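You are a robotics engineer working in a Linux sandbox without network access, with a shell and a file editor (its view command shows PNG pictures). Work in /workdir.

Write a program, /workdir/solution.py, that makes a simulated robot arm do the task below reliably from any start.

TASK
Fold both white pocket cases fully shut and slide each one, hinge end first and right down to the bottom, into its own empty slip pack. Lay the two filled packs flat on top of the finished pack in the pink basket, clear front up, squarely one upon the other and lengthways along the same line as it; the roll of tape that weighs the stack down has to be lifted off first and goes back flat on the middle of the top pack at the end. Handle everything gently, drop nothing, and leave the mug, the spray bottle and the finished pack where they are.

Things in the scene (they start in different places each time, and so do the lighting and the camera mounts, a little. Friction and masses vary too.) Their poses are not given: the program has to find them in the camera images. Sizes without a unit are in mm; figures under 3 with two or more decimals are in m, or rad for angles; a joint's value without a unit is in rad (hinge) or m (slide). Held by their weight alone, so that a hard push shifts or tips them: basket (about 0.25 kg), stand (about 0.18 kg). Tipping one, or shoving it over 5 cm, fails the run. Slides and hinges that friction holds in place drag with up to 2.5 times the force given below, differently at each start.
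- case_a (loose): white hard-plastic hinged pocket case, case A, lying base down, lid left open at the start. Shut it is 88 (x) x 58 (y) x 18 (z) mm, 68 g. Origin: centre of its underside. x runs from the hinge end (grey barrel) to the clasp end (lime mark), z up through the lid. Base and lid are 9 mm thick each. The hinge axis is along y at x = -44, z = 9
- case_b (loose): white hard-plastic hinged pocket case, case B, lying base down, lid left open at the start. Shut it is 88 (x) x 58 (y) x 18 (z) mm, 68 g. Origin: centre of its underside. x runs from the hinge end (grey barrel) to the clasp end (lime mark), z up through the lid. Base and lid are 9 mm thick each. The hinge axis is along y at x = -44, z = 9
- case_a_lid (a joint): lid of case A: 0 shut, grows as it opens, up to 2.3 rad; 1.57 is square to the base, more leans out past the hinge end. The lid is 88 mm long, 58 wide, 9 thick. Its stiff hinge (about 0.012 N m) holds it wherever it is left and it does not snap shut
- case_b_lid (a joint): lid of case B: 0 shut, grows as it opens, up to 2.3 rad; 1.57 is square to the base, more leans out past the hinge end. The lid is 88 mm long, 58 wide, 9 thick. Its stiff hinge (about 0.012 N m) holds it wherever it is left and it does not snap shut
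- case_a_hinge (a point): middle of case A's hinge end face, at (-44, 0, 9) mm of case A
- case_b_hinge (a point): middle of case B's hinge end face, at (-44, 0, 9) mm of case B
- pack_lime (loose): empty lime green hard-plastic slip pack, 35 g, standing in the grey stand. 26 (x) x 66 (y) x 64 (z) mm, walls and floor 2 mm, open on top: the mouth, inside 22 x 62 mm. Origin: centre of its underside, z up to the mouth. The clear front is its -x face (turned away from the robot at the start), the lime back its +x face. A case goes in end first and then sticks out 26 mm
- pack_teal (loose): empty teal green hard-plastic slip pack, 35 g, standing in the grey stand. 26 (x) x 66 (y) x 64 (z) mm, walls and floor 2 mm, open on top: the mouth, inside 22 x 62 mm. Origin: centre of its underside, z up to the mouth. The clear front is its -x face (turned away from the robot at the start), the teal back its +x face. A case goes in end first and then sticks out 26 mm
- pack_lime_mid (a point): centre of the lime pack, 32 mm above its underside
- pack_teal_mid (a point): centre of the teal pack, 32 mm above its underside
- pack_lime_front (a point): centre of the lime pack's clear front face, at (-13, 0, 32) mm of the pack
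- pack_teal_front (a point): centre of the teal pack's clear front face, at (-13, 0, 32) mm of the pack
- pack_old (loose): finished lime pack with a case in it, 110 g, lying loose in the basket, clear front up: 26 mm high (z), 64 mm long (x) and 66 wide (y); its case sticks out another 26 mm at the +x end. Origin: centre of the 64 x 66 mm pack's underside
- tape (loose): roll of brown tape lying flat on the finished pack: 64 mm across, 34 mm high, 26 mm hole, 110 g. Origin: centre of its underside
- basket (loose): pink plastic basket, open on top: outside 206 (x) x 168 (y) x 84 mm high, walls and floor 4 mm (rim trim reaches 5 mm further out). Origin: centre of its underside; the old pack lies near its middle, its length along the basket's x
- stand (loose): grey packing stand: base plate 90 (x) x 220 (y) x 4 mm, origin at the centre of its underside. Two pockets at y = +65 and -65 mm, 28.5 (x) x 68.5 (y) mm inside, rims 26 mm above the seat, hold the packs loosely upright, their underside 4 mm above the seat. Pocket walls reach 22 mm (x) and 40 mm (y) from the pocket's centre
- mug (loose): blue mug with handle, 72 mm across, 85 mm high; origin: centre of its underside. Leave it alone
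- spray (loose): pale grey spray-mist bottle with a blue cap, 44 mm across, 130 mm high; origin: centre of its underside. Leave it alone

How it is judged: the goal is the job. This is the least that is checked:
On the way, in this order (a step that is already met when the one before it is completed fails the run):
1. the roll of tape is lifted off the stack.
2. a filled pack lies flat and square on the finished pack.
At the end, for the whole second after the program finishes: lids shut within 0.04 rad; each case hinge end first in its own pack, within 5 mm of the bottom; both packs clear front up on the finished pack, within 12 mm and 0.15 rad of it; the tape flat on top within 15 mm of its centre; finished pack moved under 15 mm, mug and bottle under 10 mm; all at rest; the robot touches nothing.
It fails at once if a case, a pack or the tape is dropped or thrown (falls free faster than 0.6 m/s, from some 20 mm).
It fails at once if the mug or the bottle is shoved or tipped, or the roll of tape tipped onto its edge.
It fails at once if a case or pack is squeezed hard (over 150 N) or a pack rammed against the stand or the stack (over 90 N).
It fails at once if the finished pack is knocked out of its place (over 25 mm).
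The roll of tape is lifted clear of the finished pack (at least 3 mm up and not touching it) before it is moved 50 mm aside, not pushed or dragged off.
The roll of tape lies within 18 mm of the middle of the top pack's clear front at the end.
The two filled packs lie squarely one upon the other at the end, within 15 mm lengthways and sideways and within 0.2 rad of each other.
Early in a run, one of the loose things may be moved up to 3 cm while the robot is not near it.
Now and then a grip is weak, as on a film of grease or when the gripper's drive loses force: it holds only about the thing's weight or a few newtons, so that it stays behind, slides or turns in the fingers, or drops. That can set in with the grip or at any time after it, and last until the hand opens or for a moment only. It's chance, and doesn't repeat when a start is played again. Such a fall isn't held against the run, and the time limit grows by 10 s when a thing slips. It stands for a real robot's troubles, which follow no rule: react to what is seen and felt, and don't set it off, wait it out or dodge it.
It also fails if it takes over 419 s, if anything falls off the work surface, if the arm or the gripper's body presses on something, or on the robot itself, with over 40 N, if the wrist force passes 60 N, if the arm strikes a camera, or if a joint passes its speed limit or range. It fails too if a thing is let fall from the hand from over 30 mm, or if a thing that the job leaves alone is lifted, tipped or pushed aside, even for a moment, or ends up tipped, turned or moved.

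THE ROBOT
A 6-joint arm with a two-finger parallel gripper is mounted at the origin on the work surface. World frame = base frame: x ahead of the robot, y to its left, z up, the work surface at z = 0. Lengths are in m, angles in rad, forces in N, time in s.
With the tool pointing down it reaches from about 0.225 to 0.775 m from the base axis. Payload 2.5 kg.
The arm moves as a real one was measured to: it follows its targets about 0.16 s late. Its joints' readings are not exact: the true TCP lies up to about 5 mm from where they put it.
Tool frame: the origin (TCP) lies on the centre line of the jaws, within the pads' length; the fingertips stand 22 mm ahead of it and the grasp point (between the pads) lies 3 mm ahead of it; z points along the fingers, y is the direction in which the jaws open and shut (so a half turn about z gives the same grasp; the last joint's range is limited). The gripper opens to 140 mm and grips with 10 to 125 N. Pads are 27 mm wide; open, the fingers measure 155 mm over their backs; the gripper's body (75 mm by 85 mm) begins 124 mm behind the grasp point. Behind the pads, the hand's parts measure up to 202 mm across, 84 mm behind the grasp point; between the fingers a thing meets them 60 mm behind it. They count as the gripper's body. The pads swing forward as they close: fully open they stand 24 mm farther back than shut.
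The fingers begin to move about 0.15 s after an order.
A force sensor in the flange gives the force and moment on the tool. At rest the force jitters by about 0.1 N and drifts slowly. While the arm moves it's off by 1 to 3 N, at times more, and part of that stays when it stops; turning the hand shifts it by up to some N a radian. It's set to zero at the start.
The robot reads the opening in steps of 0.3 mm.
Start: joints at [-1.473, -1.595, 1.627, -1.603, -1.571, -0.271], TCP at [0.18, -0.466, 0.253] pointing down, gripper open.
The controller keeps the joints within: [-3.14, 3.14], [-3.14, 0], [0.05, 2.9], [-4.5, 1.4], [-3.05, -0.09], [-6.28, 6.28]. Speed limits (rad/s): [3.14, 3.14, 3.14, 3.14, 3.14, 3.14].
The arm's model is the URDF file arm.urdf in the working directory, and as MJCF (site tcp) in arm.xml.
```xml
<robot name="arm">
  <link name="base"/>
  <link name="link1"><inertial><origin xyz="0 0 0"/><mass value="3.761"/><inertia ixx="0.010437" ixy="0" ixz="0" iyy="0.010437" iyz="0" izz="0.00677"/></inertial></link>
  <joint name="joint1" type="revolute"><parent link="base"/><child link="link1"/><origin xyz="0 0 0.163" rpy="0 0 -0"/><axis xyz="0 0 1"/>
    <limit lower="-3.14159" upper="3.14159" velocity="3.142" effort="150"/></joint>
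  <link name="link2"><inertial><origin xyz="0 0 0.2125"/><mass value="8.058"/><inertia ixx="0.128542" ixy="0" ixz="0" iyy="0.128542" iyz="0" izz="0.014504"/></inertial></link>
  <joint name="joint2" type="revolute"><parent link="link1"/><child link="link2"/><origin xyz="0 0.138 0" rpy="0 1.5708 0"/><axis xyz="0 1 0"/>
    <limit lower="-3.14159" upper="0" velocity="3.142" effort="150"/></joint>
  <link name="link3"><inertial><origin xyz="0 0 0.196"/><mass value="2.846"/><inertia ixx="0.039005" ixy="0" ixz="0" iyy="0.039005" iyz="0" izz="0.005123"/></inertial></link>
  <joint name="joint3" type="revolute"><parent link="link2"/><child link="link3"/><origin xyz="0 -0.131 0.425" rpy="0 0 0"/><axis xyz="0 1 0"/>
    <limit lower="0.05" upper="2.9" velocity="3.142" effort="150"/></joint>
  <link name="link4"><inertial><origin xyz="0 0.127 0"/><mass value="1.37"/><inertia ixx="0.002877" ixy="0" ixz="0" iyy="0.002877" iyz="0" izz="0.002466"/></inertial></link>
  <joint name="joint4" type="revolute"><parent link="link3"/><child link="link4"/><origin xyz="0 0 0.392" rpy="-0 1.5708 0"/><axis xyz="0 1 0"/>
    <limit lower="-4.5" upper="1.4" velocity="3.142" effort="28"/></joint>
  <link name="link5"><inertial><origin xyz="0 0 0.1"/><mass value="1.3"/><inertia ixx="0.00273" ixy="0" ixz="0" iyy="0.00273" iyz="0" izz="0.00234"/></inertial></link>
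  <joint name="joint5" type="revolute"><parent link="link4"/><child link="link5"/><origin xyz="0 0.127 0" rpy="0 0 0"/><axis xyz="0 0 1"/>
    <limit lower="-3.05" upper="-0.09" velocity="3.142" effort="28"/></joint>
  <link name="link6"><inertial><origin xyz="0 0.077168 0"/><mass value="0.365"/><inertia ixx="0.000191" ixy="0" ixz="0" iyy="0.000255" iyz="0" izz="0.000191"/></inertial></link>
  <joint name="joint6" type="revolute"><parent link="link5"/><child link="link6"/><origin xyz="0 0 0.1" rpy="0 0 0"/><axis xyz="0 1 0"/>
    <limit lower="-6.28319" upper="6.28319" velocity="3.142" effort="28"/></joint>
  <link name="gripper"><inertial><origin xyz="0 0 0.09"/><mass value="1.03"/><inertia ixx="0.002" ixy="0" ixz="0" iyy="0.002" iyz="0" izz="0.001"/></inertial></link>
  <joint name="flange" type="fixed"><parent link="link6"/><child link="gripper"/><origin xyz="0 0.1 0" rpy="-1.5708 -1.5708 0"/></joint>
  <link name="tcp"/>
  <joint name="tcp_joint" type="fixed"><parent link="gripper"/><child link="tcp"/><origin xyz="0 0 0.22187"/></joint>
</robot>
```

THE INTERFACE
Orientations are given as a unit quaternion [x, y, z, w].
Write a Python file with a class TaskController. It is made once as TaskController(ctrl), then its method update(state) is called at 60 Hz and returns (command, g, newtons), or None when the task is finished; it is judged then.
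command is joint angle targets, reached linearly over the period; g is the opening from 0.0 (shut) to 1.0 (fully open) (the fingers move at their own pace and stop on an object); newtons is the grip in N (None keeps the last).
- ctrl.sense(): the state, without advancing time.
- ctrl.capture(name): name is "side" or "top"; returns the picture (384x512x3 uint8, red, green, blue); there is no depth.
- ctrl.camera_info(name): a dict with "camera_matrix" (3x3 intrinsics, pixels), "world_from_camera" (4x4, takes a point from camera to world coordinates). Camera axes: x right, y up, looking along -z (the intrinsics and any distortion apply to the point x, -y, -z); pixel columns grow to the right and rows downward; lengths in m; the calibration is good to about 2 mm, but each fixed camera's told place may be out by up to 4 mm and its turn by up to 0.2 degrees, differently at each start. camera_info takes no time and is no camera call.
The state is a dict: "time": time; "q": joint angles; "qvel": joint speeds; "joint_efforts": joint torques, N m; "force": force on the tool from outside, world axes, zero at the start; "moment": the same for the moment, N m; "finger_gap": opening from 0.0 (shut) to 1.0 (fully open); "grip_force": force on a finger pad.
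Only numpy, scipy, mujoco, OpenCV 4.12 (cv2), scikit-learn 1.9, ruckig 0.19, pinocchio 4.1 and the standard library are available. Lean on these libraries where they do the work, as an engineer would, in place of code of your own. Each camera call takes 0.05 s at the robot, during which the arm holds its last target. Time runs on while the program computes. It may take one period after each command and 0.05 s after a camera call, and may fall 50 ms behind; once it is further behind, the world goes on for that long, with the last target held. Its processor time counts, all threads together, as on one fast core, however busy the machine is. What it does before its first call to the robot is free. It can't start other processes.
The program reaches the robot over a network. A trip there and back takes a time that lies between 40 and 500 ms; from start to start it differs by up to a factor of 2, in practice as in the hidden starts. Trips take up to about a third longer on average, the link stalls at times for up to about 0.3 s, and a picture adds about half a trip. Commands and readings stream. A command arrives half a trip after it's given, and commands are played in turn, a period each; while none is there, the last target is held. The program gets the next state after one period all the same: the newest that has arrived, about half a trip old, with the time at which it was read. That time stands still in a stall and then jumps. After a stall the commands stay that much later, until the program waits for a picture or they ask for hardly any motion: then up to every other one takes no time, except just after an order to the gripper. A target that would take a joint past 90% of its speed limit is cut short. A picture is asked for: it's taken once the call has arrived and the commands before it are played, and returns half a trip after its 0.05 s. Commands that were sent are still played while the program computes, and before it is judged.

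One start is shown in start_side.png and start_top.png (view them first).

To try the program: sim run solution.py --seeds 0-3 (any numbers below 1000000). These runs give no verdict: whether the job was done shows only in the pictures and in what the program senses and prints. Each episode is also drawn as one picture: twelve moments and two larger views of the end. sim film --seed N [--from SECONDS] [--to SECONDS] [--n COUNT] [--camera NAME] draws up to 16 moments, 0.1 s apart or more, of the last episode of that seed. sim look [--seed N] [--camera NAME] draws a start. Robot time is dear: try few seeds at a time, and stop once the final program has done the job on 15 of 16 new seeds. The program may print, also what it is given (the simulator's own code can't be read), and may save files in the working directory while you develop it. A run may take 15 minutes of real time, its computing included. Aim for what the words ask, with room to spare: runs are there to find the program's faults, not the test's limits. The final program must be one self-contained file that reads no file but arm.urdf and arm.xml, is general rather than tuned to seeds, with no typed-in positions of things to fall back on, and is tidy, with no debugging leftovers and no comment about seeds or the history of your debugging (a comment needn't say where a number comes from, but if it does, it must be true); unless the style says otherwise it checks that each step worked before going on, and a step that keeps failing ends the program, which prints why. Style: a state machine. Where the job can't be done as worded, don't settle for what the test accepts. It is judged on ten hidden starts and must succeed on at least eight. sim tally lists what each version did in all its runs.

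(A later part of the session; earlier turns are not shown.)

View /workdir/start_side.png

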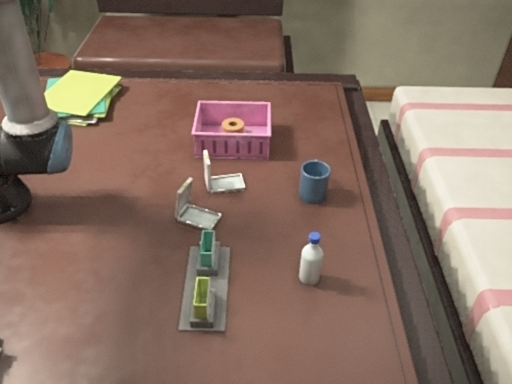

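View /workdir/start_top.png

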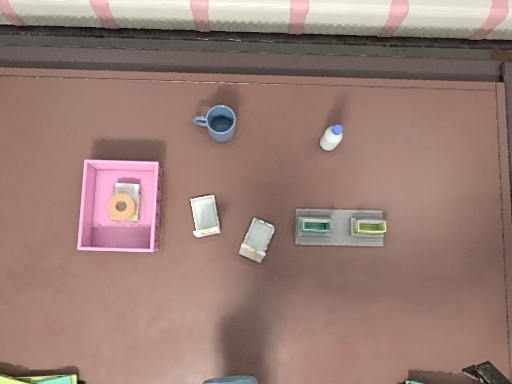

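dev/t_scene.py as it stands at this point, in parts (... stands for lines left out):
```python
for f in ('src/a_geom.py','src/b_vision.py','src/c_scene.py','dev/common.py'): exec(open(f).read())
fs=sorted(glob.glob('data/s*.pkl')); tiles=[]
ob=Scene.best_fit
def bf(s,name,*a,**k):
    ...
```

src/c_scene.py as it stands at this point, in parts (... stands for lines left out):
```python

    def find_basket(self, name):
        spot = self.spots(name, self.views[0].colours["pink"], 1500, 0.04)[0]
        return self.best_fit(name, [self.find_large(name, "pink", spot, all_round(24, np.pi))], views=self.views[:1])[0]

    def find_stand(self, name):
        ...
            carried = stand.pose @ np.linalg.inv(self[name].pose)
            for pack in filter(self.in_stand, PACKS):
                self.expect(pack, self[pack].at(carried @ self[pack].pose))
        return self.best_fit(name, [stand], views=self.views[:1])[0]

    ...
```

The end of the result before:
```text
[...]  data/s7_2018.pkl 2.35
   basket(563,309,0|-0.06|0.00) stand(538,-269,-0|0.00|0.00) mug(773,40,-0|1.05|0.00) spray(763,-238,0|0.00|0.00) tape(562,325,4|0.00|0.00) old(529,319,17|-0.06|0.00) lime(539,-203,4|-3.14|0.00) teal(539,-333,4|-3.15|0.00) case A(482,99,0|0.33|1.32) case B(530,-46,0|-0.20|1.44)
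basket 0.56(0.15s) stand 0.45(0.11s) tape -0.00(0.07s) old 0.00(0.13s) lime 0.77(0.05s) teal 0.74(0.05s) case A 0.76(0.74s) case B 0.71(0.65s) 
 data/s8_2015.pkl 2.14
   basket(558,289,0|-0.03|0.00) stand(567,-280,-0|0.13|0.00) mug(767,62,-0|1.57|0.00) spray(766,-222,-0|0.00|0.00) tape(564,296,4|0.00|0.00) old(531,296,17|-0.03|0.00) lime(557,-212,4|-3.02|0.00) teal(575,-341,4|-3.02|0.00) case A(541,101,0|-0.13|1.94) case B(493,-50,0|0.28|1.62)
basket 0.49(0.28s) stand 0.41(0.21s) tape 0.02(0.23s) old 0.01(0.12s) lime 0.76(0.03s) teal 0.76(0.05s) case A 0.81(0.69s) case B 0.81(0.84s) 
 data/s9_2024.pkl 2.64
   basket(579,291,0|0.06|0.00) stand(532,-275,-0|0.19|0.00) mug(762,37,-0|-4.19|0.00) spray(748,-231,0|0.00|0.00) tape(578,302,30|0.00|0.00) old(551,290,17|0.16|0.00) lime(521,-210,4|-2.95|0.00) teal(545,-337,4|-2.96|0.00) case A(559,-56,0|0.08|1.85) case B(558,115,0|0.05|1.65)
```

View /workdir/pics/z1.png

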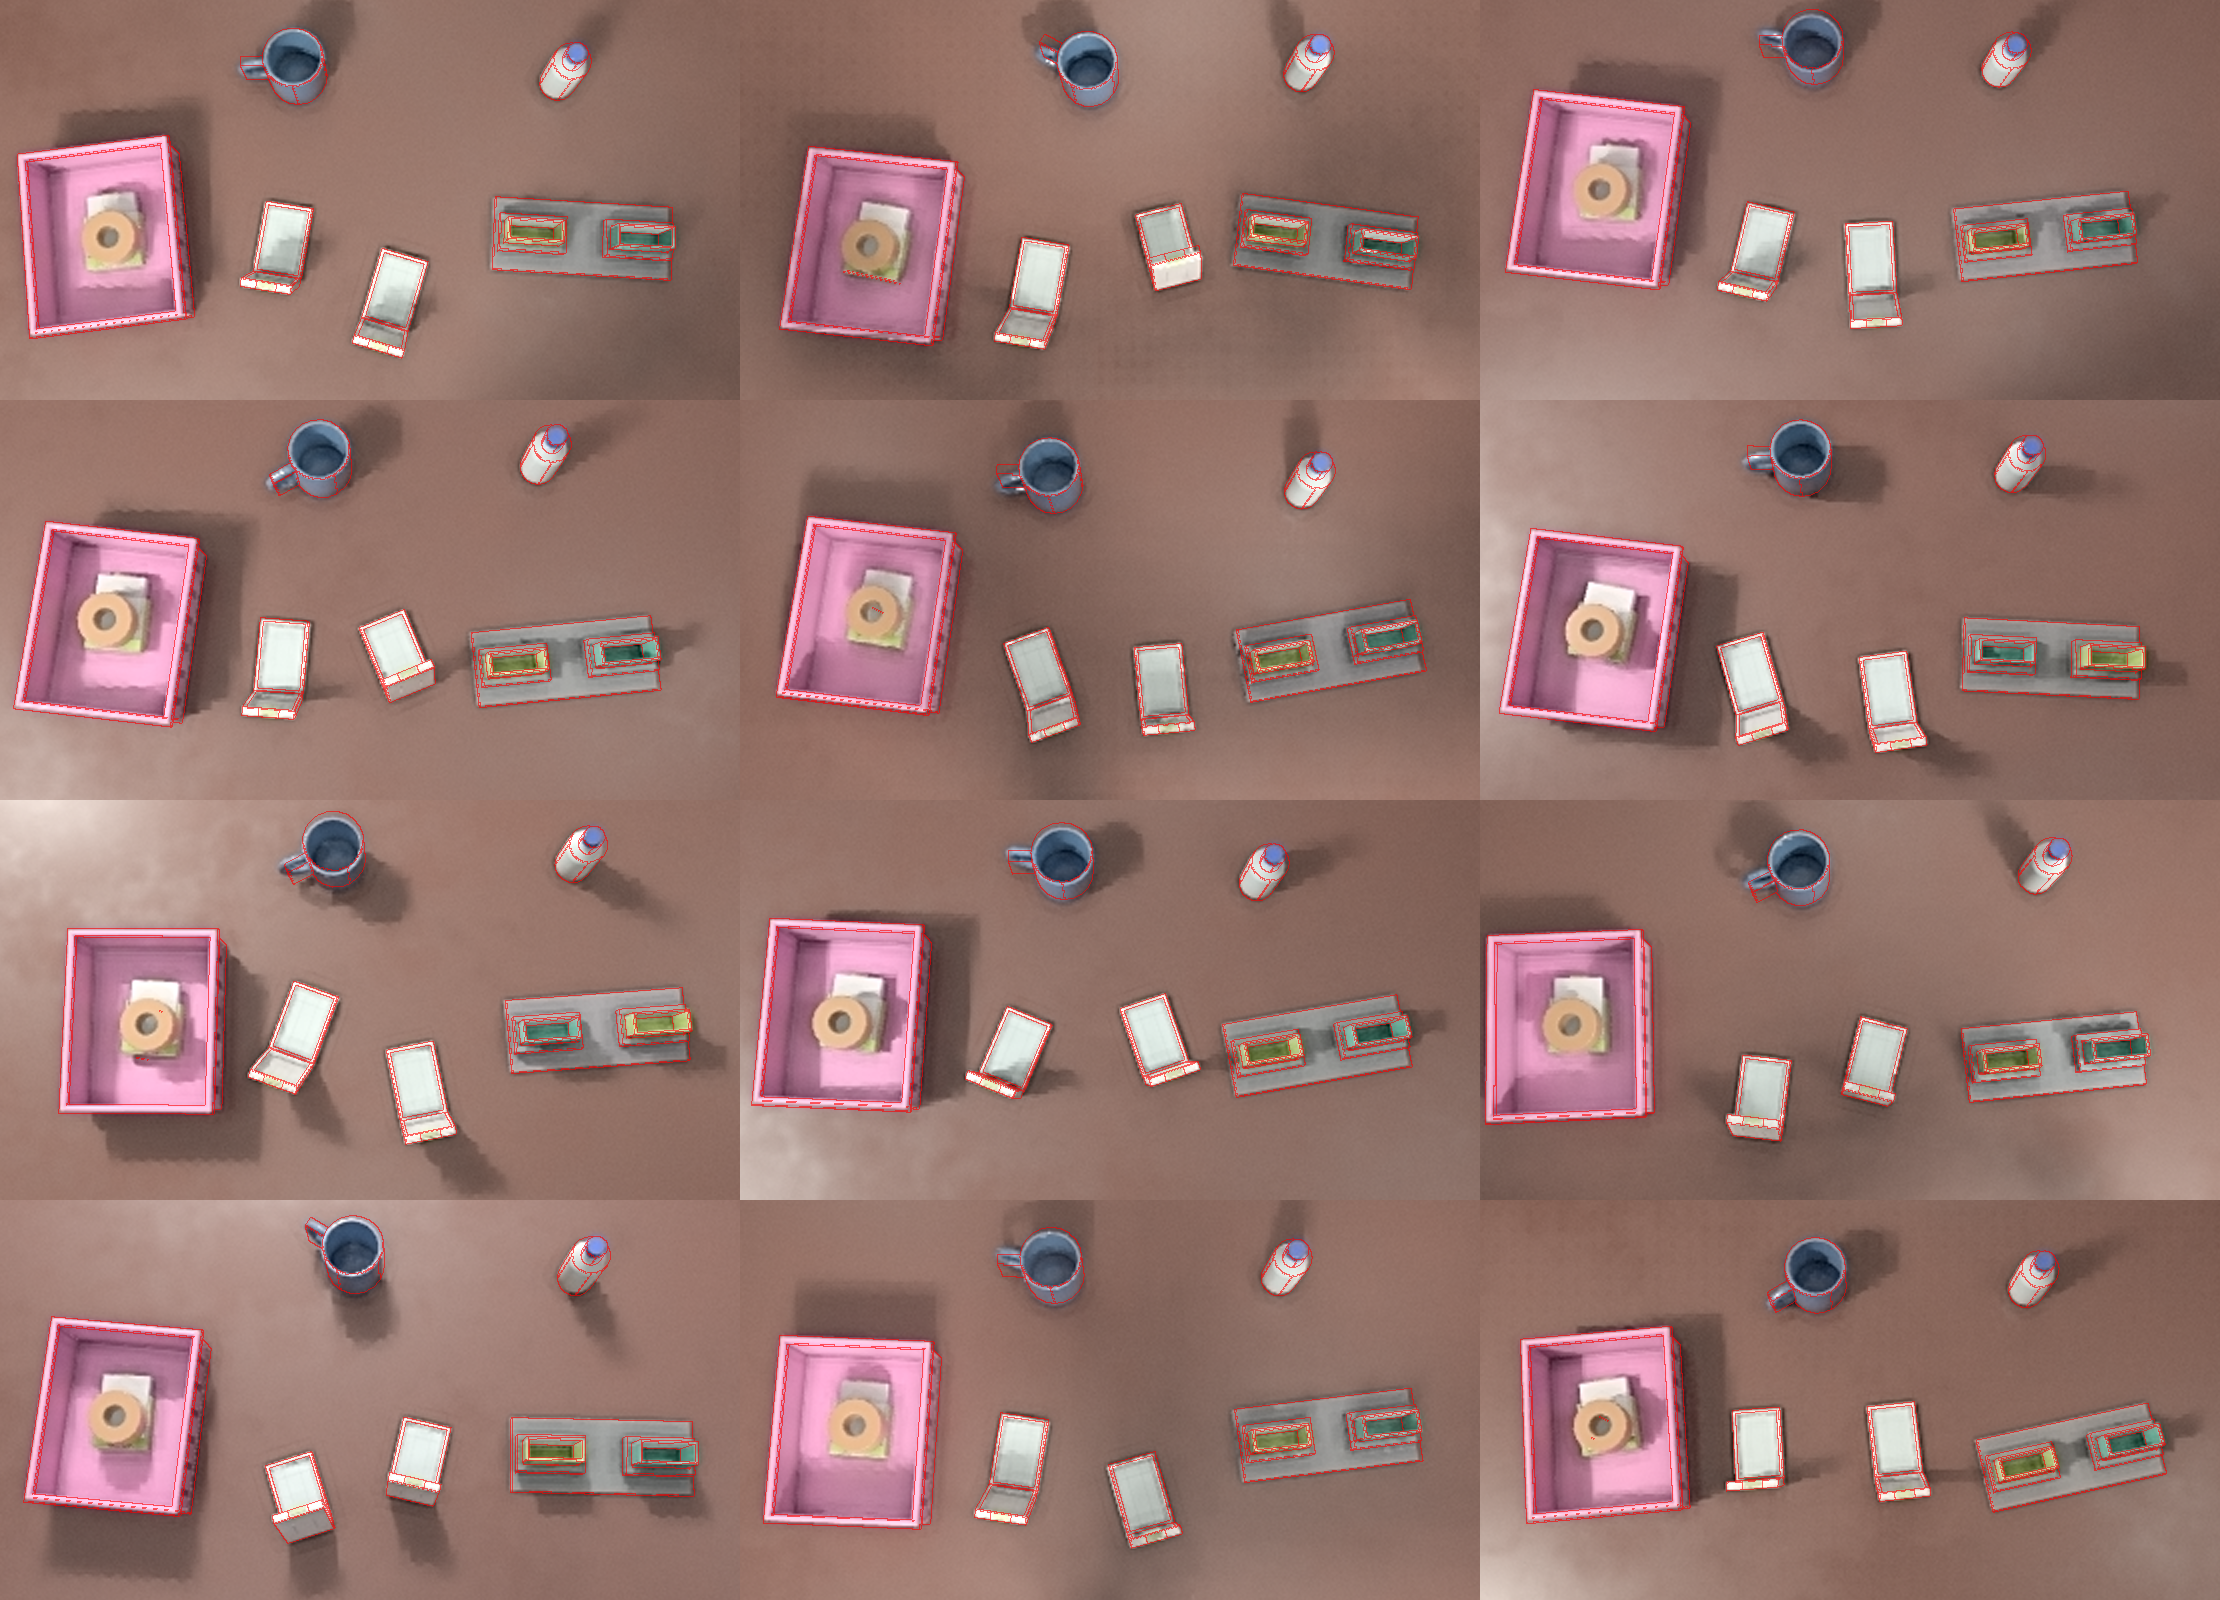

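```bash
cd /workdir; python - <<'E'
s=open('src/a_geom.py').read()
s=s.replace('''    def __init__(self, faces):
        polygons''','''    def __init__(self, faces, cavity=None):
        self.cavity = cavity
        polygons''')
s=s.replace('''    """An upright open vessel between two counter-clockwise outlines (in mm)."""
    rim = [level_face([outer[i - 1], outer[i], inner[i], inner[i - 1]], top, 1, "rim") for i in range(len(outer))]
    return Solid([level_face(inner, floor, 1, "floor"), *prism_walls(inner, floor, top, -1, 4), *rim,
                  *prism_walls(outer, bottom, top, 1, 4), level_face(outer, bottom, -1, "underside")])''',
'''    """An upright open vessel between two counter-clockwise outlines (in mm); a ring if `floor` is None."""
    faces = [level_face([outer[i - 1], outer[i], inner[i], inner[i - 1]], top, 1, "rim") for i in range(len(outer))]
    faces += prism_walls(inner, floor or bottom, top, -1, 4) + prism_walls(outer, bottom, top, 1, 4)
    if floor:
        faces += [level_face(inner, floor, 1, "floor"), level_face(outer, bottom, -1, "underside")]
    return Solid(faces, cavity=(np.r_[inner.min(0), floor or -np.inf] * MM, np.r_[inner.max(0), np.inf] * MM))''')
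s=s.replace("78, 78, 84)","78, None, 84)").replace("4, 4, 26)","4, None, 26)").replace("0, 0, 34)","0, None, 34)")
s=s.replace('''            distances.append(np.linalg.norm(local - np.clip(local, solid.low, solid.high), axis=-1))
''','''            distance = np.linalg.norm(local - np.clip(local, solid.low, solid.high), axis=-1)
            if solid.cavity:
                distance = np.maximum(distance, np.minimum(local - solid.cavity[0], solid.cavity[1] - local).min(-1))
            distances.append(distance)
''')
open('src/a_geom.py','w').write(s)
s=open('src/c_scene.py').read()
s=s.replace(", views=self.views[:1])",")")
open('src/c_scene.py','w').write(s)
E
cat > src/d_arm.py <<'E'


# ---------------------------------------------------------------- the arm

JOINT_RANGES = np.array([(-3.1, 3.1), (-3.1, -0.04), (0.2, 2.62), (-4.45, 1.35), (-3.0, -0.2), (-6.2, 6.2)])
JOINT_SPEED, JOINT_ACCELERATION = 1.5, 3.0
# Capsules around the links: link, the two ends in its frame, radius.
LINK_CAPSULES = [
    (1, (0, 0, -0.1), (0, 0, 0.02), 0.065),
    (2, (0, -0.1, 0), (0, 0.02, 0), 0.06), (2, (0, 0, 0), (0, 0, 0.4), 0.052),
    (3, (0, 0.02, 0), (0, 0.14, 0), 0.058), (3, (0, 0, 0), (0, 0, 0.39), 0.042),
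    (4, (0, -0.02, 0), (0, 0.12, 0), 0.042),
    (5, (0, 0, -0.02), (0, 0, 0.1), 0.042), (5, (0, -0.02, 0.1), (0, 0.1, 0.1), 0.042),
]


def chain(start, end, radius):
    """Balls (x, y, z, radius) along a capsule."""
    count = int(np.linalg.norm(np.subtract(end, start)) / (0.8 * radius)) + 2
    return np.c_[np.linspace(start, end, count), np.full(count, radius)]


def hand_balls(gap):
    """Balls in the tool frame around the pads, and around the rest of the gripper."""
    tip, half = fingertip_reach(gap), gap / 2
    pads, rest = [], [chain((0, 0, -0.15), (0, 0, -0.22), 0.046)]
    for side in (-1, 1):
        y = side * (half + 0.004)
        pads += [chain((x, y, tip - 0.003), (x, y, tip - 0.06), 0.004) for x in (-0.0105, 0.0105)]
        rest += [chain((0, side * (half + 0.006), tip - 0.048), (0, side * (half + 0.006), tip - 0.07), 0.013),
                 chain((0, side * (half + 0.018), tip - 0.088), (0, side * 0.055, -0.135), 0.02),
                 chain((0, side * half, tip - 0.088), (0, side * 0.015, -0.135), 0.018)]
    return np.concatenate(pads), np.concatenate(rest)


def line(start, end):
    """Poses along a straight move with an even turn, without the first."""
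    shift, rotation = end[:3, 3] - start[:3, 3], turn_vector(end[:3, :3] @ start[:3, :3].T)
    count = int(max(np.linalg.norm(shift) / 0.015, np.linalg.norm(rotation) / 0.1)) + 3
    return [frame(start[:3, 3] + s * shift, turn(s * rotation) @ start[:3, :3]) for s in np.linspace(0, 1, count + 1)[1:]]


def raised(pose, height):
    return shifted(pose, max(height - pose[2, 3], 0.0) * Z)


class Arm:
    """Kinematics, collision checks and timing.  A path is an array of joint readings."""

    def __init__(self):
        folder = os.path.dirname(os.path.abspath(__file__)) if "__file__" in globals() else "."
        self.model = mujoco.MjModel.from_xml_path(next(filter(os.path.exists, (folder + "/arm.xml", "arm.xml"))))
        self.data = mujoco.MjData(self.model)
        self.offsets = np.zeros(6)
        chains = [(link, chain(*capsule)) for link, *capsule in LINK_CAPSULES]
        self.link_balls = np.concatenate([balls for _, balls in chains])
        self.ball_links = np.concatenate([[link] * len(balls) for link, balls in chains])

    def pose(self, q, offsets=None):
        self.data.qpos[:] = q + (self.offsets if offsets is None else offsets)
        mujoco.mj_kinematics(self.model, self.data)
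        return frame(self.data.site_xpos[0], self.data.site_xmat[0].reshape(3, 3))

    def solve(self, goal, q):
        jacobian = np.zeros((6, 6))
        for _ in range(40):
            pose = self.pose(q)
            error = np.r_[goal[:3, 3] - pose[:3, 3], turn_vector(goal[:3, :3] @ pose[:3, :3].T)]
            if np.abs(error).max() < 5e-6:
                if np.all((JOINT_RANGES[:, 0] < q) & (q < JOINT_RANGES[:, 1])):
                    return q
                break
            mujoco.mj_comPos(self.model, self.data)
            mujoco.mj_jacSite(self.model, self.data, jacobian[:3], jacobian[3:], 0)
            step = np.linalg.solve(jacobian.T @ jacobian + 1e-6 * np.eye(6), jacobian.T @ error)
            q = q + step * min(1.0, 0.3 / np.abs(step).max())
        raise NoPath("out of reach")

    def through(self, q, poses):
        path = [q]
        for pose in poses:
            path.append(self.solve(pose, path[-1]))
        return np.array(path)

    def straight(self, q, goal):
        return self.through(q, line(self.pose(q), goal))

    def balls(self, path, hand):
        """For each point of a path: the tool pose, the centres of the links' balls and those of the hand's."""
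        poses, links = [], []
        for q in path:
            poses.append(self.pose(q))
            rotations = self.data.xmat[self.ball_links].reshape(-1, 3, 3)
            links.append(np.einsum("bij,bj->bi", rotations, self.link_balls[:, :3]) + self.data.xpos[self.ball_links])
        return poses, np.array(links), np.array([apply(pose, hand[:, :3]) for pose in poses])

    def check(self, path, gap, obstacles, load=None):
        """Raises NoPath unless the path is clear.  `load` is the carried thing, in the tool frame."""
        pads, rest = hand_balls(gap)
        hand = np.concatenate([pads, rest])
        poses, links, centres = self.balls(path, hand)
        wrist, trunk = self.ball_links >= 4, self.ball_links <= 2
        centres = np.concatenate([centres, links[:, wrist]], axis=1)
        radii = np.r_[hand[:, 3], self.link_balls[wrist, 3]]
        apart = np.linalg.norm(centres[:, len(pads):, None] - links[:, None, trunk], axis=-1)
        if np.any(apart < radii[len(pads):, None] + self.link_balls[trunk, 3] + 0.015):
            raise NoPath("the arm would touch itself")
        radii[len(pads):] += 4 * MM
        if np.any(centres[..., 2] < radii - 1 * MM):
            raise NoPath("the hand would touch the table")
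        if load:
            low, high = load.corners().min(0), load.corners().max(0)
            grid = np.array(list(product(*np.linspace(low, high, 7).T)))
            points = np.r_[load.corners(), grid[load.distance(grid) < 1 * MM]]
            carried = np.array([apply(pose, points) for pose in poses])
            if carried[..., 2].min() < 5 * MM:
                raise NoPath("the load would touch the table")
        for thing in obstacles:
            extra = 0.012 if thing.kind in ("mug", "spray") else 0.0
            if np.any(thing.distance(centres) < radii + extra):
                raise NoPath(f"the hand would touch the {thing.kind}")
            if load and np.any(thing.distance(carried) < 5 * MM + extra):
                raise NoPath(f"the load would touch the {thing.kind}")

    def route(self, q, goal, gap, obstacles, load=None, lowest=0.0):
        """Paths up, across and down to a goal, crossing as low as is clear."""
        start = self.pose(q)
        for height in np.arange(max(lowest, min(start[2, 3], goal[2, 3])), 0.33, 0.025):
            try:
                paths, here = [], q
                for pose in (raised(start, height), raised(goal, height), goal):
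                    if not np.allclose(pose, self.pose(here), atol=1e-4):
                        paths.append(self.straight(here, pose))
                        self.check(paths[-1], gap, obstacles, load)
                        here = paths[-1][-1]
                return paths
            except NoPath as problem:
                reason = problem
                if "would touch" not in str(problem):
                    break
        raise reason

    def timed(self, path, speed):
        """The targets, one for each tick, that follow a path smoothly from rest to rest."""
        steps = len(path) - 1
        length = np.linalg.norm(np.diff([self.pose(q)[:3, 3] for q in path], axis=0), axis=1).max() * steps + 1e-6
        sweep = np.abs(np.diff(path, axis=0)).max() * steps + 1e-6
        limits = ruckig.InputParameter(1)
        limits.current_position, limits.target_position = [0.0], [1.0]
        limits.max_velocity = [min(speed / length, JOINT_SPEED / sweep, 10.0)]
        limits.max_acceleration = [min(2.5 * speed / length, JOINT_ACCELERATION / sweep, 50.0)]
        limits.max_jerk = [6 * limits.max_acceleration[0]]
        profile = ruckig.Trajectory(1)
        ruckig.Ruckig(1).calculate(limits, profile)
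        times = np.arange(TICK, profile.duration + TICK, TICK)
        return CubicSpline(np.linspace(0, 1, len(path)), path)([profile.at_time(t)[0][0] for t in times])

    def shadow(self, q, gap, camera, shape):
        """The pixels that the robot, its pads apart, may cover in a camera's picture."""
        hand = hand_balls(gap)[1]
        _, links, centres = self.balls([q], hand)
        centres, radii = np.r_[links[0], centres[0]], np.r_[self.link_balls[:, 3], hand[:, 3]] + 4 * MM
        depths = (centres - camera.position) @ camera.pose[:3, 2]
        mask = np.zeros(shape, np.uint8)
        for pixel, radius in zip(camera.project(centres), radii * camera.matrix[0, 0] / depths):
            cv2.circle(mask, tuple(int(n) for n in np.rint(pixel)), int(radius + 1), 1, -1)
        return mask.view(bool)


# ---------------------------------------------------------------- hand-eye calibration

def sight_pads(view, pads):
    """The pixel at which the TCP really is, going by the dark ends of the pads; None if they are not clear."""
    def ends(thing, length):
        mask = np.zeros(view.shape, np.uint8)
        for solid, pose in thing.parts():
            pixels = view.camera.project(apply(pose, np.maximum(solid.corners, (-1, -1, -length))))
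            cv2.fillConvexPoly(mask, cv2.convexHull(np.rint(pixels * 16).astype(np.int32)), 1, shift=4)
        return mask

    def surroundings(thing):
        return cv2.dilate(ends(thing, 0.02), np.ones((7, 7), np.uint8))

    reach, tcp = 9, pads.pose[:3, 3]
    left, top, width, height = cv2.boundingRect(surroundings(pads))
    if min(left, top, view.shape[1] - left - width, view.shape[0] - top - height) < reach:
        return None
    window = np.s_[top:top + height, left:left + width]
    darkness = -np.minimum(view.channels[top - reach:top + height + reach, left - reach:left + width + reach, 0], 110)
    scores = cv2.matchTemplate(darkness, ends(pads, 0.06)[window].astype(np.float32), cv2.TM_CCOEFF_NORMED,
                               mask=surroundings(pads)[window].astype(np.float32))
    _, score, _, place = cv2.minMaxLoc(np.nan_to_num(scores, nan=0.0, posinf=0.0))
    pads = pads.at(shifted(pads.pose, view.camera.point_at(view.camera.project(tcp) + place - reach, tcp[2]) - tcp))
    comparison = Comparison(view, [], surroundings(pads).view(bool))
    if score < 0.6 or len(comparison.pixels) < 150:
        return None
    pads, explained = fit(pads, freedom(0.01 * view.camera.pose[:3, :2].T), [comparison], (1.2, 0.7))
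    return view.camera.project(pads.pose[:3, 3]) if explained > 0.5 else None


def calibrated(arm, cameras, sightings, touches):
    """Joint offsets and corrected cameras that agree with the sightings of the TCP and the touches of the table.

    A sighting is (camera index, joint readings, pixel); a touch is (joint readings, pad corners in the tool frame).
    """
    doubts = np.r_[np.full(6, 0.003), np.tile(np.repeat([0.003, 0.002], 3), len(cameras))]

    def unpack(scaled):
        offsets, *changes = (scaled * doubts).reshape(-1, 6)
        return offsets, [camera.corrected(change) for camera, change in zip(cameras, changes)]

    def misfits(scaled):
        offsets, corrected = unpack(scaled)
        seen = [(corrected[i].project(arm.pose(q, offsets)[:3, 3]) - pixel) / 0.25 for i, q, pixel in sightings]
        felt = [apply(arm.pose(q, offsets), corners)[:, 2].min() / (0.2 * MM) for q, corners in touches]
        return np.r_[*seen, felt, scaled]

    result = least_squares(misfits, np.zeros(len(doubts)), loss="soft_l1", f_scale=2.0)
    return *unpack(result.x), 0.25 * np.abs(result.fun[:2 * len(sightings)]).max()
E
cat > src/e_ctrl.py <<'E'


# ---------------------------------------------------------------- grasps

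CLEARANCE = 16 * MM     # how much wider than a thing the jaws open
LIFT = 15 * MM          # a thing is lifted this far, and the grip looked at, before it is carried
HOVER = 8 * MM          # and it is looked at again this far above where it goes
GRIP_FORCE = {"tape": 22, "shut case": 45, "filled pack": 30, "pack": 25}


@dataclass(frozen=True, eq=False)
class Transfer:
    """A planned pick and place: tool poses and the width of the thing between the pads."""
    pick: np.ndarray
    place: np.ndarray
    width: float


def width_between_pads(thing, jaw):
    return 64 * MM if thing.kind == "tape" else float(np.ptp(thing.corners() @ jaw))


def grasp(thing, goal, jaw, lean, pick_floor, place_floor):
    """A grip across `jaw` that reaches as near to the thing's centre as it can.

    The fingertips stay above `pick_floor` where the thing is, and above `place_floor` once it is at `goal`.
    """
    width = width_between_pads(thing, jaw)
    across = np.cross(jaw, Z) / np.linalg.norm(np.cross(jaw, Z))
    rotation = np.c_[across, -jaw, -np.cross(across, jaw)]
    rotation = turn(lean * jaw) @ rotation
    tip = thing.centre() + 14 * MM * rotation[:, 2]
    carry = goal @ np.linalg.inv(thing.pose)
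    for _ in range(2):
        for motion, floor in ((np.eye(4), pick_floor), (carry, place_floor)):
            lowest = apply(motion, tip + np.outer((-1, 1), PAD.high[0] * rotation[:, 0]))[:, 2].min()
            rise = motion[2, :3] - (motion[2, :3] @ jaw) * jaw
            tip = tip + max(floor - lowest, 0.0) * rise / (rise @ rise)
    pick = frame(tip - fingertip_reach(width) * rotation[:, 2], rotation)
    return Transfer(pick, carry @ pick, width)


# ---------------------------------------------------------------- the robot's skills

class Robot:
    """Motions, grips and looks.  Each is a generator that yields once for every control period."""
    PARK = hand_pose((0.29, 0.0, 0.24))
    CAMERAS = ("top", "side")

    def __init__(self, ctrl):
        self.ctrl, self.arm = ctrl, Arm()
        self.cameras = []
        for name in self.CAMERAS:
            info = ctrl.camera_info(name)
            self.cameras.append(Camera(info["camera_matrix"], info["world_from_camera"] @ np.diag([1, -1, -1, 1])))
        self.state = ctrl.sense()
        self.q = np.array(self.state["q"])
        self.park_q = self.arm.straight(self.q, self.PARK)[-1]
        self.gap, self.newtons = JAW_SPAN, 20
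        self.forces = deque(maxlen=15)
        self.held_width = None

    def feel(self, state):
        self.state = state
        self.forces.append(np.array(state["force"]))

    def command(self):
        return self.q, self.gap / JAW_SPAN, self.newtons

    def pose(self):
        return self.arm.pose(self.q)

    def felt_gap(self):
        return self.state["finger_gap"] * JAW_SPAN

    def force(self, samples=3):
        return np.mean(list(self.forces)[-samples:], axis=0)

    def lag(self):
        return np.linalg.norm(self.pose()[:3, 3] - self.arm.pose(self.state["q"])[:3, 3])

    def tick(self):
        yield
        if self.held_width and self.felt_gap() < self.held_width - 6 * MM:
            raise Slipped("it fell out of the fingers")

    def wait(self, seconds):
        for _ in range(round(seconds / TICK)):
            yield from self.tick()

    def settle(self):
        """Waits until the readings show the arm at its target."""
        for _ in range(120):
            if np.abs(self.q - self.state["q"]).max() < 6e-4:
                break
            yield from self.tick()

    def follow(self, *paths, speed=0.4, guard=None):
        """Runs along paths.  If the force changes by more than `guard`, backs off and fails."""
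        for path in paths:
            targets, calm = self.arm.timed(path, speed), self.force(10)
            for i, self.q in enumerate(targets):
                yield from self.tick()
                if guard and np.linalg.norm(self.force() - calm) > guard:
                    reached = int(np.argmin(np.abs(targets[:i + 1] - self.state["q"]).max(1)))
                    for self.q in targets[max(reached - 12, 0):i + 1][::-2]:
                        yield from self.tick()
                    raise StepFailed("it met something on the way")

    def move(self, goal, speed=0.1, guard=None):
        yield from self.follow(self.arm.straight(self.q, goal), speed=speed, guard=guard)

    def shift(self, vector, speed=0.1, guard=None):
        yield from self.move(shifted(self.pose(), vector), speed, guard)

    def touch(self, depth, threshold=2.5, lead=0.6 * MM):
        """Creeps down by at most `depth`, and returns whether it met something.

        The target never leads the newest reading by more than `lead`, which bounds the force whatever
        the link's delay.
        """
        yield from self.settle()
        yield from self.wait(0.15)
        start, calm, down, overdue = self.pose(), self.force(9), 0.0, 0
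        while overdue < 3:
            reached = start[2, 3] - self.arm.pose(self.state["q"])[2, 3]
            if self.force()[2] - calm[2] > threshold:
                self.q = self.arm.solve(shifted(start, -reached * Z), self.q)
                return True
            down = min(depth, down + 4 * MM * TICK, max(down, reached + lead))
            overdue += reached > depth - 0.2 * MM
            self.q = self.arm.solve(shifted(start, -down * Z), self.q)
            yield from self.tick()
        return False

    def fingers(self, gap, speed=0.04):
        """Moves the fingers slowly and waits until they stand."""
        start = self.felt_gap()
        for self.gap in np.linspace(start, gap, int(abs(gap - start) / speed / TICK) + 2):
            yield from self.tick()
        for _ in range(60):
            if abs(self.felt_gap() - gap) < 1 * MM or (gap < start and self.state["grip_force"] > 0.7 * self.newtons):
                break
            yield from self.tick()

    def grip(self, width, newtons):
        self.newtons = newtons
        yield from self.settle()
        yield from self.fingers(width - 12 * MM)
        yield from self.wait(0.2)
        if abs(self.felt_gap() - width) > 3 * MM:
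            raise StepFailed(f"the fingers stopped at {self.felt_gap() / MM:.0f} mm, not {width / MM:.0f} mm")
        self.held_width = width

    def release(self):
        width, self.held_width = self.held_width or self.felt_gap(), None
        yield from self.fingers(min(width + CLEARANCE, JAW_SPAN))

    def look(self, cameras=(0, 1)):
        """Takes pictures with the arm at rest."""
        yield from self.wait(0.3)
        views = []
        for i in cameras:
            picture = self.ctrl.capture(self.CAMERAS[i])
            hidden = self.arm.shadow(self.q, self.felt_gap(), self.cameras[i], picture.shape[:2])
            views.append(View(self.cameras[i], picture, hidden))
        yield from self.tick()
        return views

    def park(self, obstacles):
        """Goes up and then back to where the arm is out of both cameras' way."""
        start = self.pose()
        for height in np.arange(max(start[2, 3], 0.13), 0.34, 0.03):
            try:
                paths = [self.arm.straight(self.q, raised(start, height))] if height > start[2, 3] else []
                paths.append(np.linspace(paths[0][-1] if paths else self.q, self.park_q, 30))
                self.arm.check(paths[-1][1:], self.gap, obstacles)
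            except NoPath:
                continue
            yield from self.follow(*paths[:-1], speed=0.25)
            yield from self.follow(paths[-1], speed=0.55)
            return
        raise StepFailed("there is no clear way back")


# ---------------------------------------------------------------- the state machine

class TaskController:
    """Each state is a generator method that returns the next state and its arguments."""
    TRIES = 5

    def __init__(self, ctrl):
        self.robot, self.scene = Robot(ctrl), Scene()
        self.arm = self.robot.arm
        self.tries = Counter()
        self.machine = self.run()

    def update(self, state):
        self.robot.feel(state)
        try:
            next(self.machine)
        except StopIteration:
            return None
        return self.robot.command()

    def say(self, text):
        print(f"{self.robot.state['time']:6.1f} s  {text}")

    def run(self):
        state, arguments = self.calibrate, ()
        problem = "it does not come out right"
        while state:
            title = " ".join((state.__name__.replace("_", " "), *arguments))
            if state not in (self.look, self.let_go):
                self.tries[title] += 1
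                if self.tries[title] > self.TRIES:
                    self.say(f"giving up on '{title}': {problem}")
                    return
                self.say(title)
            try:
                state, *arguments = yield from state(*arguments)
            except StepFailed as failure:
                problem = failure
                self.say(f"'{title}' failed: {problem}")
                self.tries["failures"] += 1
                if self.tries["failures"] > 3 * self.TRIES:
                    self.say("giving up after too many failures")
                    return
                state, arguments = (state if state == self.calibrate else self.let_go), ()

    # -- states

    def calibrate(self):
        """Shows the pads to the cameras over the work and touches the table."""
        robot, scene = self.robot, self.scene
        scene.update((yield from robot.look([0])))
        cases = np.mean([scene[name].centre() for name in CASES], axis=0)
        stand, basket = scene["stand"].centre(), scene["basket"].centre()
        spot = scene.free_spots(cases, 0.085)[0]
        poses = [hand_pose((*stand[:2], 0.16), 0, -0.8), hand_pose(spot + 0.031 * Z, 0, 0.55),
                 hand_pose((*cases[:2], 0.16), 0, -0.5), hand_pose((*basket[:2], 0.16), 0, -0.4)]
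        robot.gap = 0.07
        sightings, touches = [], []
        for pose in poses:
            yield from robot.follow(*self.arm.route(robot.q, pose, robot.gap, scene.others(), lowest=0.16))
            if pose is poses[1]:
                if not (yield from robot.touch(0.018, lead=1 * MM)):
                    raise StepFailed("the table was not felt")
                touches.append((robot.q, Thing("pads", np.eye(4), robot.felt_gap()).corners()))
                yield from robot.shift(0.01 * Z)
            for i, view in enumerate((yield from robot.look())):
                pixel = sight_pads(view, Thing("pads", robot.pose(), robot.felt_gap()))
                if pixel is not None:
                    sightings.append((i, robot.q, pixel))
        if min(sum(i == camera for i, _, _ in sightings) for camera in (0, 1)) < 2:
            raise StepFailed("the cameras do not see the pads")
        self.arm.offsets, robot.cameras, misfit = calibrated(self.arm, robot.cameras, sightings, touches)
        self.say(f"{len(sightings)} sightings agree to {misfit:.1f} pixels")
        scene.last_seen.clear()
        return (self.look,)

    def look(self):
        """Finds everything with the arm out of the way and decides what is to be done next."""
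        robot, scene = self.robot, self.scene
        yield from robot.park(scene.others())
        scene.update((yield from robot.look()))
        stack = scene.stack()
        if len(stack) == 2:
            if self.tape_offset() < 7 * MM:
                self.say("done")
                return (None,)
            return (self.replace_tape,)
        if scene.in_basket("tape"):
            return (self.lift_tape,)
        cases = [name for name in CASES if name in scene.things]
        for name in cases:
            if scene[name].joint > 1.0:
                return self.fold_lid, name
            if scene[name].joint > 0.06:
                return self.press_lid, name
        empty = [name for name in PACKS if scene[name].kind == "pack"]
        if cases:
            return self.insert, cases[0], empty[0]
        waiting = [name for name in PACKS if name not in stack]
        name = min(waiting, key=lambda name: (not scene.in_basket(name), scene.in_stand(name), -scene[name].centre()[1]))
        return (self.stack_pack if upward(scene[name])[0] < -0.8 else self.lay_pack), name

    def let_go(self):
        """After a failure: frees the fingers and backs off."""
        robot = self.robot
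        robot.held_width = None
        yield from robot.wait(0.3)
        yield from robot.fingers(min(max(robot.felt_gap(), robot.gap) + CLEARANCE, JAW_SPAN))
        self.scene.last_seen.clear()
        return (self.look,)

    def lift_tape(self):
        scene = self.scene
        tape, basket = scene["tape"], scene["basket"].centre()
        spots = [spot for spot in scene.free_spots(basket, 0.075, ["tape"])
                 if all(scene[name].distance(spot) > 0.14 for name in CASES if name in scene.things)]
        yield from self.transfer("tape", self.tape_options(placed(tape, spot, 0.0).pose for spot in spots[:6]))
        return (self.look,)

    def replace_tape(self):
        goal = self.scene["tape"].pose.copy()
        goal[:3, 3] = self.tape_place()
        yield from self.transfer("tape", self.tape_options([goal]))
        return (self.look,)

    def fold_lid(self, name):
        """Holds the lid by its sides and swings it about the hinge, so that the light case cannot skid."""
        robot, scene = self.robot, self.scene
        case = scene[name]
        hinge, along, axis = apply(case.pose, CASE_HINGE), case.pose[:3, 0], case.pose[:3, 1]
        lid = case.parts()[1][1]
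        width = 58 * MM

        def plan(swing, lean):
            pick = hand_pose(apply(lid, (0.033, 0, 0.0135)), heading(along), lean)
            paths = self.arm.route(robot.q, pick, width + CLEARANCE, scene.others(), lowest=0.15)
            arc = self.arm.through(paths[-1][-1], [shifted(turned_about(pick, hinge, s * swing * axis), s * 1.5 * MM * Z)
                                                   for s in np.linspace(0, 1, 13)[1:]])
            self.arm.check(arc, width + CLEARANCE, scene.others(name))
            return paths, arc, swing

        options = [(swing, end - swing) for swing in case.joint - np.array([0.7, 0.85, 1.0, 1.2, 1.4]) if swing > 0.1
                   for end in swing / 2 + np.array([0.05, 0.2, 0.35, -0.1])]
        paths, arc, swing = self.first_plan(plan, options)
        yield from self.approach(paths, width)
        yield from robot.grip(width, 12)
        yield from robot.follow(arc, speed=0.06, guard=15)
        scene.expect(name, replace(case, joint=case.joint - swing))
        yield from robot.release()
        return (self.look,)

    def press_lid(self, name):
        """Pushes the lid shut with the fingertips and feels that it is down."""
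        robot, scene = self.robot, self.scene
        case = scene[name]
        along = case.pose[:3, 0]

        def pushing(angle):
            contact = apply(replace(case, joint=angle).parts()[1][1], (0.032, 0, 0.018))
            return hand_pose(contact - PAD.high[0] * along + fingertip_reach(0.0) * Z, heading(along))

        angles = np.linspace(case.joint + 0.15, 0.05, 12)
        start = pushing(angles[0])
        if abs(heading(along)) > np.pi / 2:
            start = start @ frame(rotation=turn(np.pi * Z))
        paths = self.arm.route(robot.q, start, 0.0, scene.others(name), lowest=0.15)
        arc = self.arm.through(paths[-1][-1], [frame(pushing(angle)[:3, 3], start[:3, :3]) for angle in angles[1:]])
        robot.gap = 0.0
        yield from robot.follow(*paths)
        yield from robot.follow(arc, speed=0.05, guard=10)
        touched = yield from robot.touch(8 * MM)
        proud = robot.pose()[2, 3] - fingertip_reach(0.0) - CASE_SHUT.high[2] - case.pose[2, 3]
        scene.expect(name, replace(case, joint=0.0))
        if not touched or proud > 2 * MM:
            raise StepFailed("the lid did not come down on the base")
        self.say(f"lid is down to {proud / MM:.1f} mm")
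        return (self.look,)

    def insert(self, name, pack_name):
        """Picks a case up by its clasp end, turns it upright and slides it into a pack."""
        robot, scene = self.robot, self.scene
        case, pack = Thing("shut case", scene[name].pose), scene[pack_name]
        goal = pack.pose @ frame(rotation=turn(np.pi * Z)) @ CASE_IN_PACK
        floors = case.corners()[:, 2].min() + 2 * MM, apply(pack.pose, PACK_MOUTH)[2] + 2.5 * MM
        options = [(goal, case.pose[:3, 1], lean, *floors) for lean in (0.72, 0.62, 0.8, 0.52, 0.42)]
        depth = 62 * MM
        load = yield from self.fetch(name, case, options, depth + HOVER)
        above = shifted(goal, (depth + HOVER) * Z)
        for _ in range(4):
            load = yield from self.inspect(name, load, ANY_WAY)
            error = np.abs(load.at(robot.pose() @ load.pose).corners() - case.at(above).corners()).max()
            yield from robot.move(above @ np.linalg.inv(load.pose))
            self.say(f"case was {error / MM:.1f} mm off")
            if error < 1.2 * MM:
                break
        yield from robot.shift(-(HOVER - 2 * MM) * Z, 0.03)
        if (yield from robot.touch(5 * MM, lead=1 * MM)):
            raise StepFailed("the case caught on the pack's rim")
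        yield from robot.shift(-(depth - 5.5 * MM) * Z, 0.025, guard=8)
        touched = yield from robot.touch(6 * MM)
        self.say(f"bottom {touched} {((robot.pose() @ load.pose)[2, 3] - goal[2, 3]) / MM:.1f} mm")
        yield from robot.release()
        del scene.things[name]
        scene.expect(pack_name, Thing("filled pack", pack.pose))
        return (self.look,)

    def lay_pack(self, name):
        """Takes a filled pack out of the stand and lays it on the table, clear front up."""
        scene = self.scene
        pack = scene[name]
        floor = 0.033 if scene.in_stand(name) else 3 * MM
        options = []
        for spot in scene.free_spots(np.array([0.56, -0.05, 0]), 0.075, [name])[:12]:
            flat = pack.at(frame(rotation=turn((heading(spot) + np.pi) * Z) @ FRONT_UP))
            options += [(placed(flat, spot, 0.0).pose, -pack.pose[:3, 1], lean, floor, 3 * MM) for lean in (0.68, 0.58, 0.48)]
        yield from self.transfer(name, options, 0.026 + LIFT)
        return (self.look,)

    def stack_pack(self, name):
        """Takes a pack that lies front up from above and lays it on the stack."""
        scene = self.scene
        pack, goal = scene[name], scene.stack_pose(len(scene.stack()) + 1)
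        floors = [thing.corners()[:, 2].min() + 4 * MM for thing in (pack, pack.at(goal))]
        yield from self.transfer(name, [(goal, pack.pose[:3, 1], 0.0, *floors)])
        return (self.look,)

    # -- parts of states

    def tape_place(self):
        return apply(self.scene[self.scene.stack()[-1]].pose, PACK_MIDDLE) + PACK_THICKNESS / 2 * Z

    def tape_offset(self):
        return np.linalg.norm(self.scene["tape"].pose[:3, 3] - self.tape_place())

    def tape_options(self, goals):
        tape, basket = self.scene["tape"], self.scene["basket"]
        return [(goal, turn(angle * Z) @ basket.pose[:3, 0], 0.0, tape.pose[2, 3] + 5 * MM, goal[2, 3] + 5 * MM)
                for goal in goals for angle in (0, np.pi / 2, np.pi / 4, -np.pi / 4)]

    @staticmethod
    def first_plan(plan, options):
        reason = NoPath("there is no room")
        for option in options:
            try:
                return plan(*option)
            except NoPath as problem:
                reason = problem
        raise reason

    def approach(self, paths, width):
        self.robot.gap = width + CLEARANCE
        yield from self.robot.follow(*paths[:-1])
        yield from self.robot.follow(paths[-1], speed=0.15)

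    def fetch(self, name, thing, options, hover, lift=LIFT):
        """Picks a thing up by the first workable option and carries it to `hover` above its goal.

        Options are arguments for `grasp`.  Returns the thing in the tool frame.
        """
        robot, scene, arm = self.robot, self.scene, self.arm

        def plan(goal, *how):
            move = grasp(thing, goal, *how)
            pick, place, gap = move.pick, move.place, move.width + CLEARANCE
            if pick[:3, 0] @ robot.PARK[:3, 0] < 0:
                pick, place = (pose @ frame(rotation=turn(np.pi * Z)) for pose in (pick, place))
            load = thing.at(np.linalg.inv(pick) @ thing.pose)
            q = arm.solve(pick, robot.q)
            arm.check([q], gap, scene.others())
            arm.check([arm.solve(place, q)], gap, scene.others(name))
            there = arm.route(robot.q, pick, gap, scene.others(), lowest=0.15)
            up = arm.straight(there[-1][-1], shifted(pick, lift * Z))
            arm.route(up[-1], shifted(place, hover * Z), move.width, scene.others(name), load)
            return there, up, load, move.width, goal

        there, up, load, width, self.goal = self.first_plan(plan, options)
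        yield from self.approach(there, width)
        yield from robot.grip(width, GRIP_FORCE[thing.kind])
        yield from robot.follow(up, speed=0.06)
        load = yield from self.inspect(name, load)
        above = shifted(self.goal, hover * Z) @ np.linalg.inv(load.pose)
        *across, last = arm.route(robot.q, above, width, scene.others(name), load)
        yield from robot.follow(*across, speed=0.3)
        yield from robot.follow(last, speed=0.15)
        return load

    def inspect(self, name, load, ways=None):
        """Looks at the thing in the hand; returns it, in the tool frame, as it really lies there."""
        robot = self.robot
        views = yield from robot.look()
        tool = robot.pose()
        thing = load.at(tool @ load.pose)
        across, jaw, along = tool[:3, :3].T
        ways = freedom((5 * MM * across, 5 * MM * along, 2 * MM * jaw), (0.1 * jaw,))
        context = [*self.scene.neighbours(thing, name), Thing("pads", tool, robot.felt_gap())]
        comparisons = [Comparison(view, context, view.outline(thing, grow=Comparison.MARGIN)) for view in views]
        seen, explained = fit(thing, ways, comparisons)
        change = np.linalg.inv(tool) @ seen.pose
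        self.say(f"in hand {explained:.2f} {((seen.centre() - thing.centre()) / MM).round(1)} "
                 f"{turn_vector(seen.pose[:3, :3] @ thing.pose[:3, :3].T).round(3)} {[len(c.pixels) for c in comparisons]} "
                 f"{robot.state['grip_force']:.0f} N {robot.felt_gap() / MM:.1f}")
        self.shown = views, seen, context
        return load.at(change)

    def transfer(self, name, options, lift=LIFT):
        robot = self.robot
        load = yield from self.fetch(name, self.scene[name], options, HOVER, lift)
        load = yield from self.inspect(name, load)
        yield from robot.move(shifted(self.goal, 2.5 * MM * Z) @ np.linalg.inv(load.pose), 0.03)
        touched = yield from robot.touch(7 * MM)
        self.say(f"set down {touched} {((robot.pose() @ load.pose)[2, 3] - self.goal[2, 3]) / MM:.1f} mm")
        self.scene.expect(name, load.at(self.goal))
        yield from robot.release()
E
cat > dev/hook.py <<'E'


# ---- development hooks
import pickle, time as _t, traceback
_Base = TaskController
_look = Robot.look
_oexp = Scene.best_fit
_oup = Scene.update
_shots = []; _log = []; _fits = []
def _lk(self, *a):
    v = yield from _look(self, *a)
    _shots.append(dict(t=self.state['time'], q=self.q.copy(), gap=self.felt_gap(), off=self.arm.offsets.copy(),
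                       views=[(x.camera.matrix, x.camera.pose, x.picture, x.hidden) for x in v]))
    return v
Robot.look = _lk
def _bf(self, name, *a, **k):
    r = _oexp(self, name, *a, **k); _fits.append('%s %.2f (%.0f,%.0f,%.0f|%.3f)' % (name, r[1], *r[0].centre() * 1e3, r[0].joint)); return r
Scene.best_fit = _bf
def _pk(ts): return {n: (t.kind, t.pose, t.joint) for n, t in ts}
def _up(self, views, *a, **k):
    _shots[-1]['before'] = _pk(self.things.items()); t = _t.process_time(); _fits.clear()
    try: return _oup(self, views, *a, **k)
    finally:
        _shots[-1]['things'] = _pk(self.things.items())
        print('          [%d] %.1fs %s' % (len(_shots) - 1, _t.process_time() - t, '; '.join(_fits)))
Scene.update = _up
class TaskController(_Base):
    def __init__(self, ctrl):
        super().__init__(ctrl)
        self.tag = '%06d' % (abs(ctrl.camera_info('top')['world_from_camera'][1, 3]) * 1e6); print('tag', self.tag); self.n = 0
    def dump(self):
        with open('/workdir/data/r%s.pkl' % self.tag, 'ab' if self.n else 'wb') as f: pickle.dump((_shots[self.n:], _log), f)
        self.n = len(_shots); _log.clear()
    def inspect(self, name, load, *a, **k):
        r = load
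        try:
            r = yield from super().inspect(name, load, *a, **k)
            return r
        finally:
            T = self.robot.pose()
            _shots[-1]['before'] = _pk([*self.scene.things.items(), (name, load.at(T @ load.pose))])
            _shots[-1]['things'] = _pk([*self.scene.things.items(), (name, r.at(T @ r.pose)), ('pads', Thing('pads', T, self.robot.felt_gap()))])
            _shots[-1]['held'] = name
    def update(self, st):
        _log.append(np.r_[st['time'], st['force'], st['finger_gap'] * 140, st['grip_force'], self.robot.gap * 1e3, st['q'], self.robot.q])
        try: r = super().update(st)
        except Exception: traceback.print_exc(); print(traceback.format_exc()); r = None
        if r is None or (len(_log) > 200 and len(_shots) > self.n): self.dump()
        return r
E
cat > build.sh <<'E'
cd /workdir; cat src/a_geom.py src/b_vision.py src/c_scene.py src/d_arm.py src/e_ctrl.py > solution.py; cat solution.py dev/hook.py > devsol.py
E
cat > dev/fake.py <<'E'
# kinematic dry run on saved start pictures: exercises planning only
import sys; sys.path.insert(0,'/workdir')
from solution import *
exec(open('/workdir/dev/common.py').read())
for f in sorted(glob.glob('data/s*.pkl')):
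    d=pickle.load(open(f,'rb'))
    class C:
        def camera_info(s,n): return d[n+'_info']
        def sense(s): return d['st']
        def capture(s,n): return d[n][0]
    tc=TaskController(C()); r=tc.robot; sc=tc.scene; r.feel(d['st'])
    def run(g):
        n=0
        try:
            while True: next(g); n+=1
        except StopIteration: return n/60
    def nop(*a,**k):
        return True
        yield
    def insp(n,l,*a):
        return l
        yield
    r.grip=r.release=r.touch=nop; tc.inspect=insp; tc.say=lambda t:None
    sc.update([View(r.cameras[0],d['top'][0])]); sc.views.append(View(r.cameras[1],d['side'][0])); r.q=r.park_q
    out=[]
    for st,*a in (('lift_tape',),('fold_lid','case A'),('press_lid','case A'),('fold_lid','case B'),('press_lid','case B'),('insert','case A','lime'),('insert','case B','teal'),('lay_pack','lime'),('stack_pack','lime'),('lay_pack','teal'),('stack_pack','teal'),('replace_tape',)):
        t=time.time()
        try: T=run(getattr(tc,st)(*a))
        except StepFailed as e:
            T=0
            if st=='insert' and 'rim' in str(e): del sc.things[a[0]]; sc.expect(a[1],Thing('filled pack',sc[a[1]].pose))
            elif st!='press_lid': out.append('!!'+str(e))
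        p=r.pose(); T2=run(r.park(sc.others()))
        out.append('%s %.0f+%.0f(%.1f)'%(st[:4],T,T2,time.time()-t)+(' j%.2f'%sc[a[0]].joint if st=='fold_lid' else ' l%.2f'%np.arccos(min(1,-p[2,2])) if st in('insert','lay_pack') else ' %s'%p[:2,3].round(2) if st=='lift_tape' else ''))
    print(f[5:8],' '.join(out))
E
sh build.sh; export OMP_NUM_THREADS=1; python dev/t_scene.py | grep -v '^   b' | cut -c1-150 | head -8; python dev/fake.py
```

```text
basket 0.59(0.22s) stand 0.30(0.10s) tape 0.27(0.16s) old 0.55(0.30s) lime 0.74(0.06s) teal 0.76(0.03s) case A 0.76(0.62s) case B 0.79(0.62s) 
 data/s0_1009.pkl 2.31
basket 0.56(0.14s) stand 0.31(0.11s) tape 0.20(0.11s) old 0.65(0.24s) lime 0.79(0.05s) teal 0.75(0.04s) case A 0.79(0.71s) case B 0.79(0.67s) 
 data/s10_2674.pkl 2.26
basket 0.55(0.15s) stand 0.35(0.12s) tape 0.35(0.12s) old 0.53(0.27s) lime 0.67(0.06s) teal 0.66(0.06s) case A 0.78(0.65s) case B 0.72(0.69s) 
 data/s11_2671.pkl 2.31
basket 0.50(0.15s) stand 0.33(0.10s) tape 0.41(0.10s) old 0.58(0.38s) lime 0.74(0.05s) teal 0.71(0.05s) case A 0.75(0.70s) case B 0.85(1.25s) 
 data/s1_1008.pkl 2.98
Traceback (most recent call last):
  File "/workdir/dev/fake.py", line 28, in <module>
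    try: T=run(getattr(tc,st)(*a))
           ~~~^^^^^^^^^^^^^^^^^^^^
  File "/workdir/dev/fake.py", line 15, in run
    while True: next(g); n+=1
                ~~~~^^^
  File "/workdir/solution.py", line 1217, in replace_tape
    goal[:3, 3] = self.tape_place()
                  ~~~~~~~~~~~~~~~^^
  File "/workdir/solution.py", line 1325, in tape_place
    return apply(self.scene[self.scene.stack()[-1]].pose, PACK_MIDDLE) + PACK_THICKNESS / 2 * Z
                            ~~~~~~~~~~~~~~~~~~^^^^
IndexError: list index out of range
```

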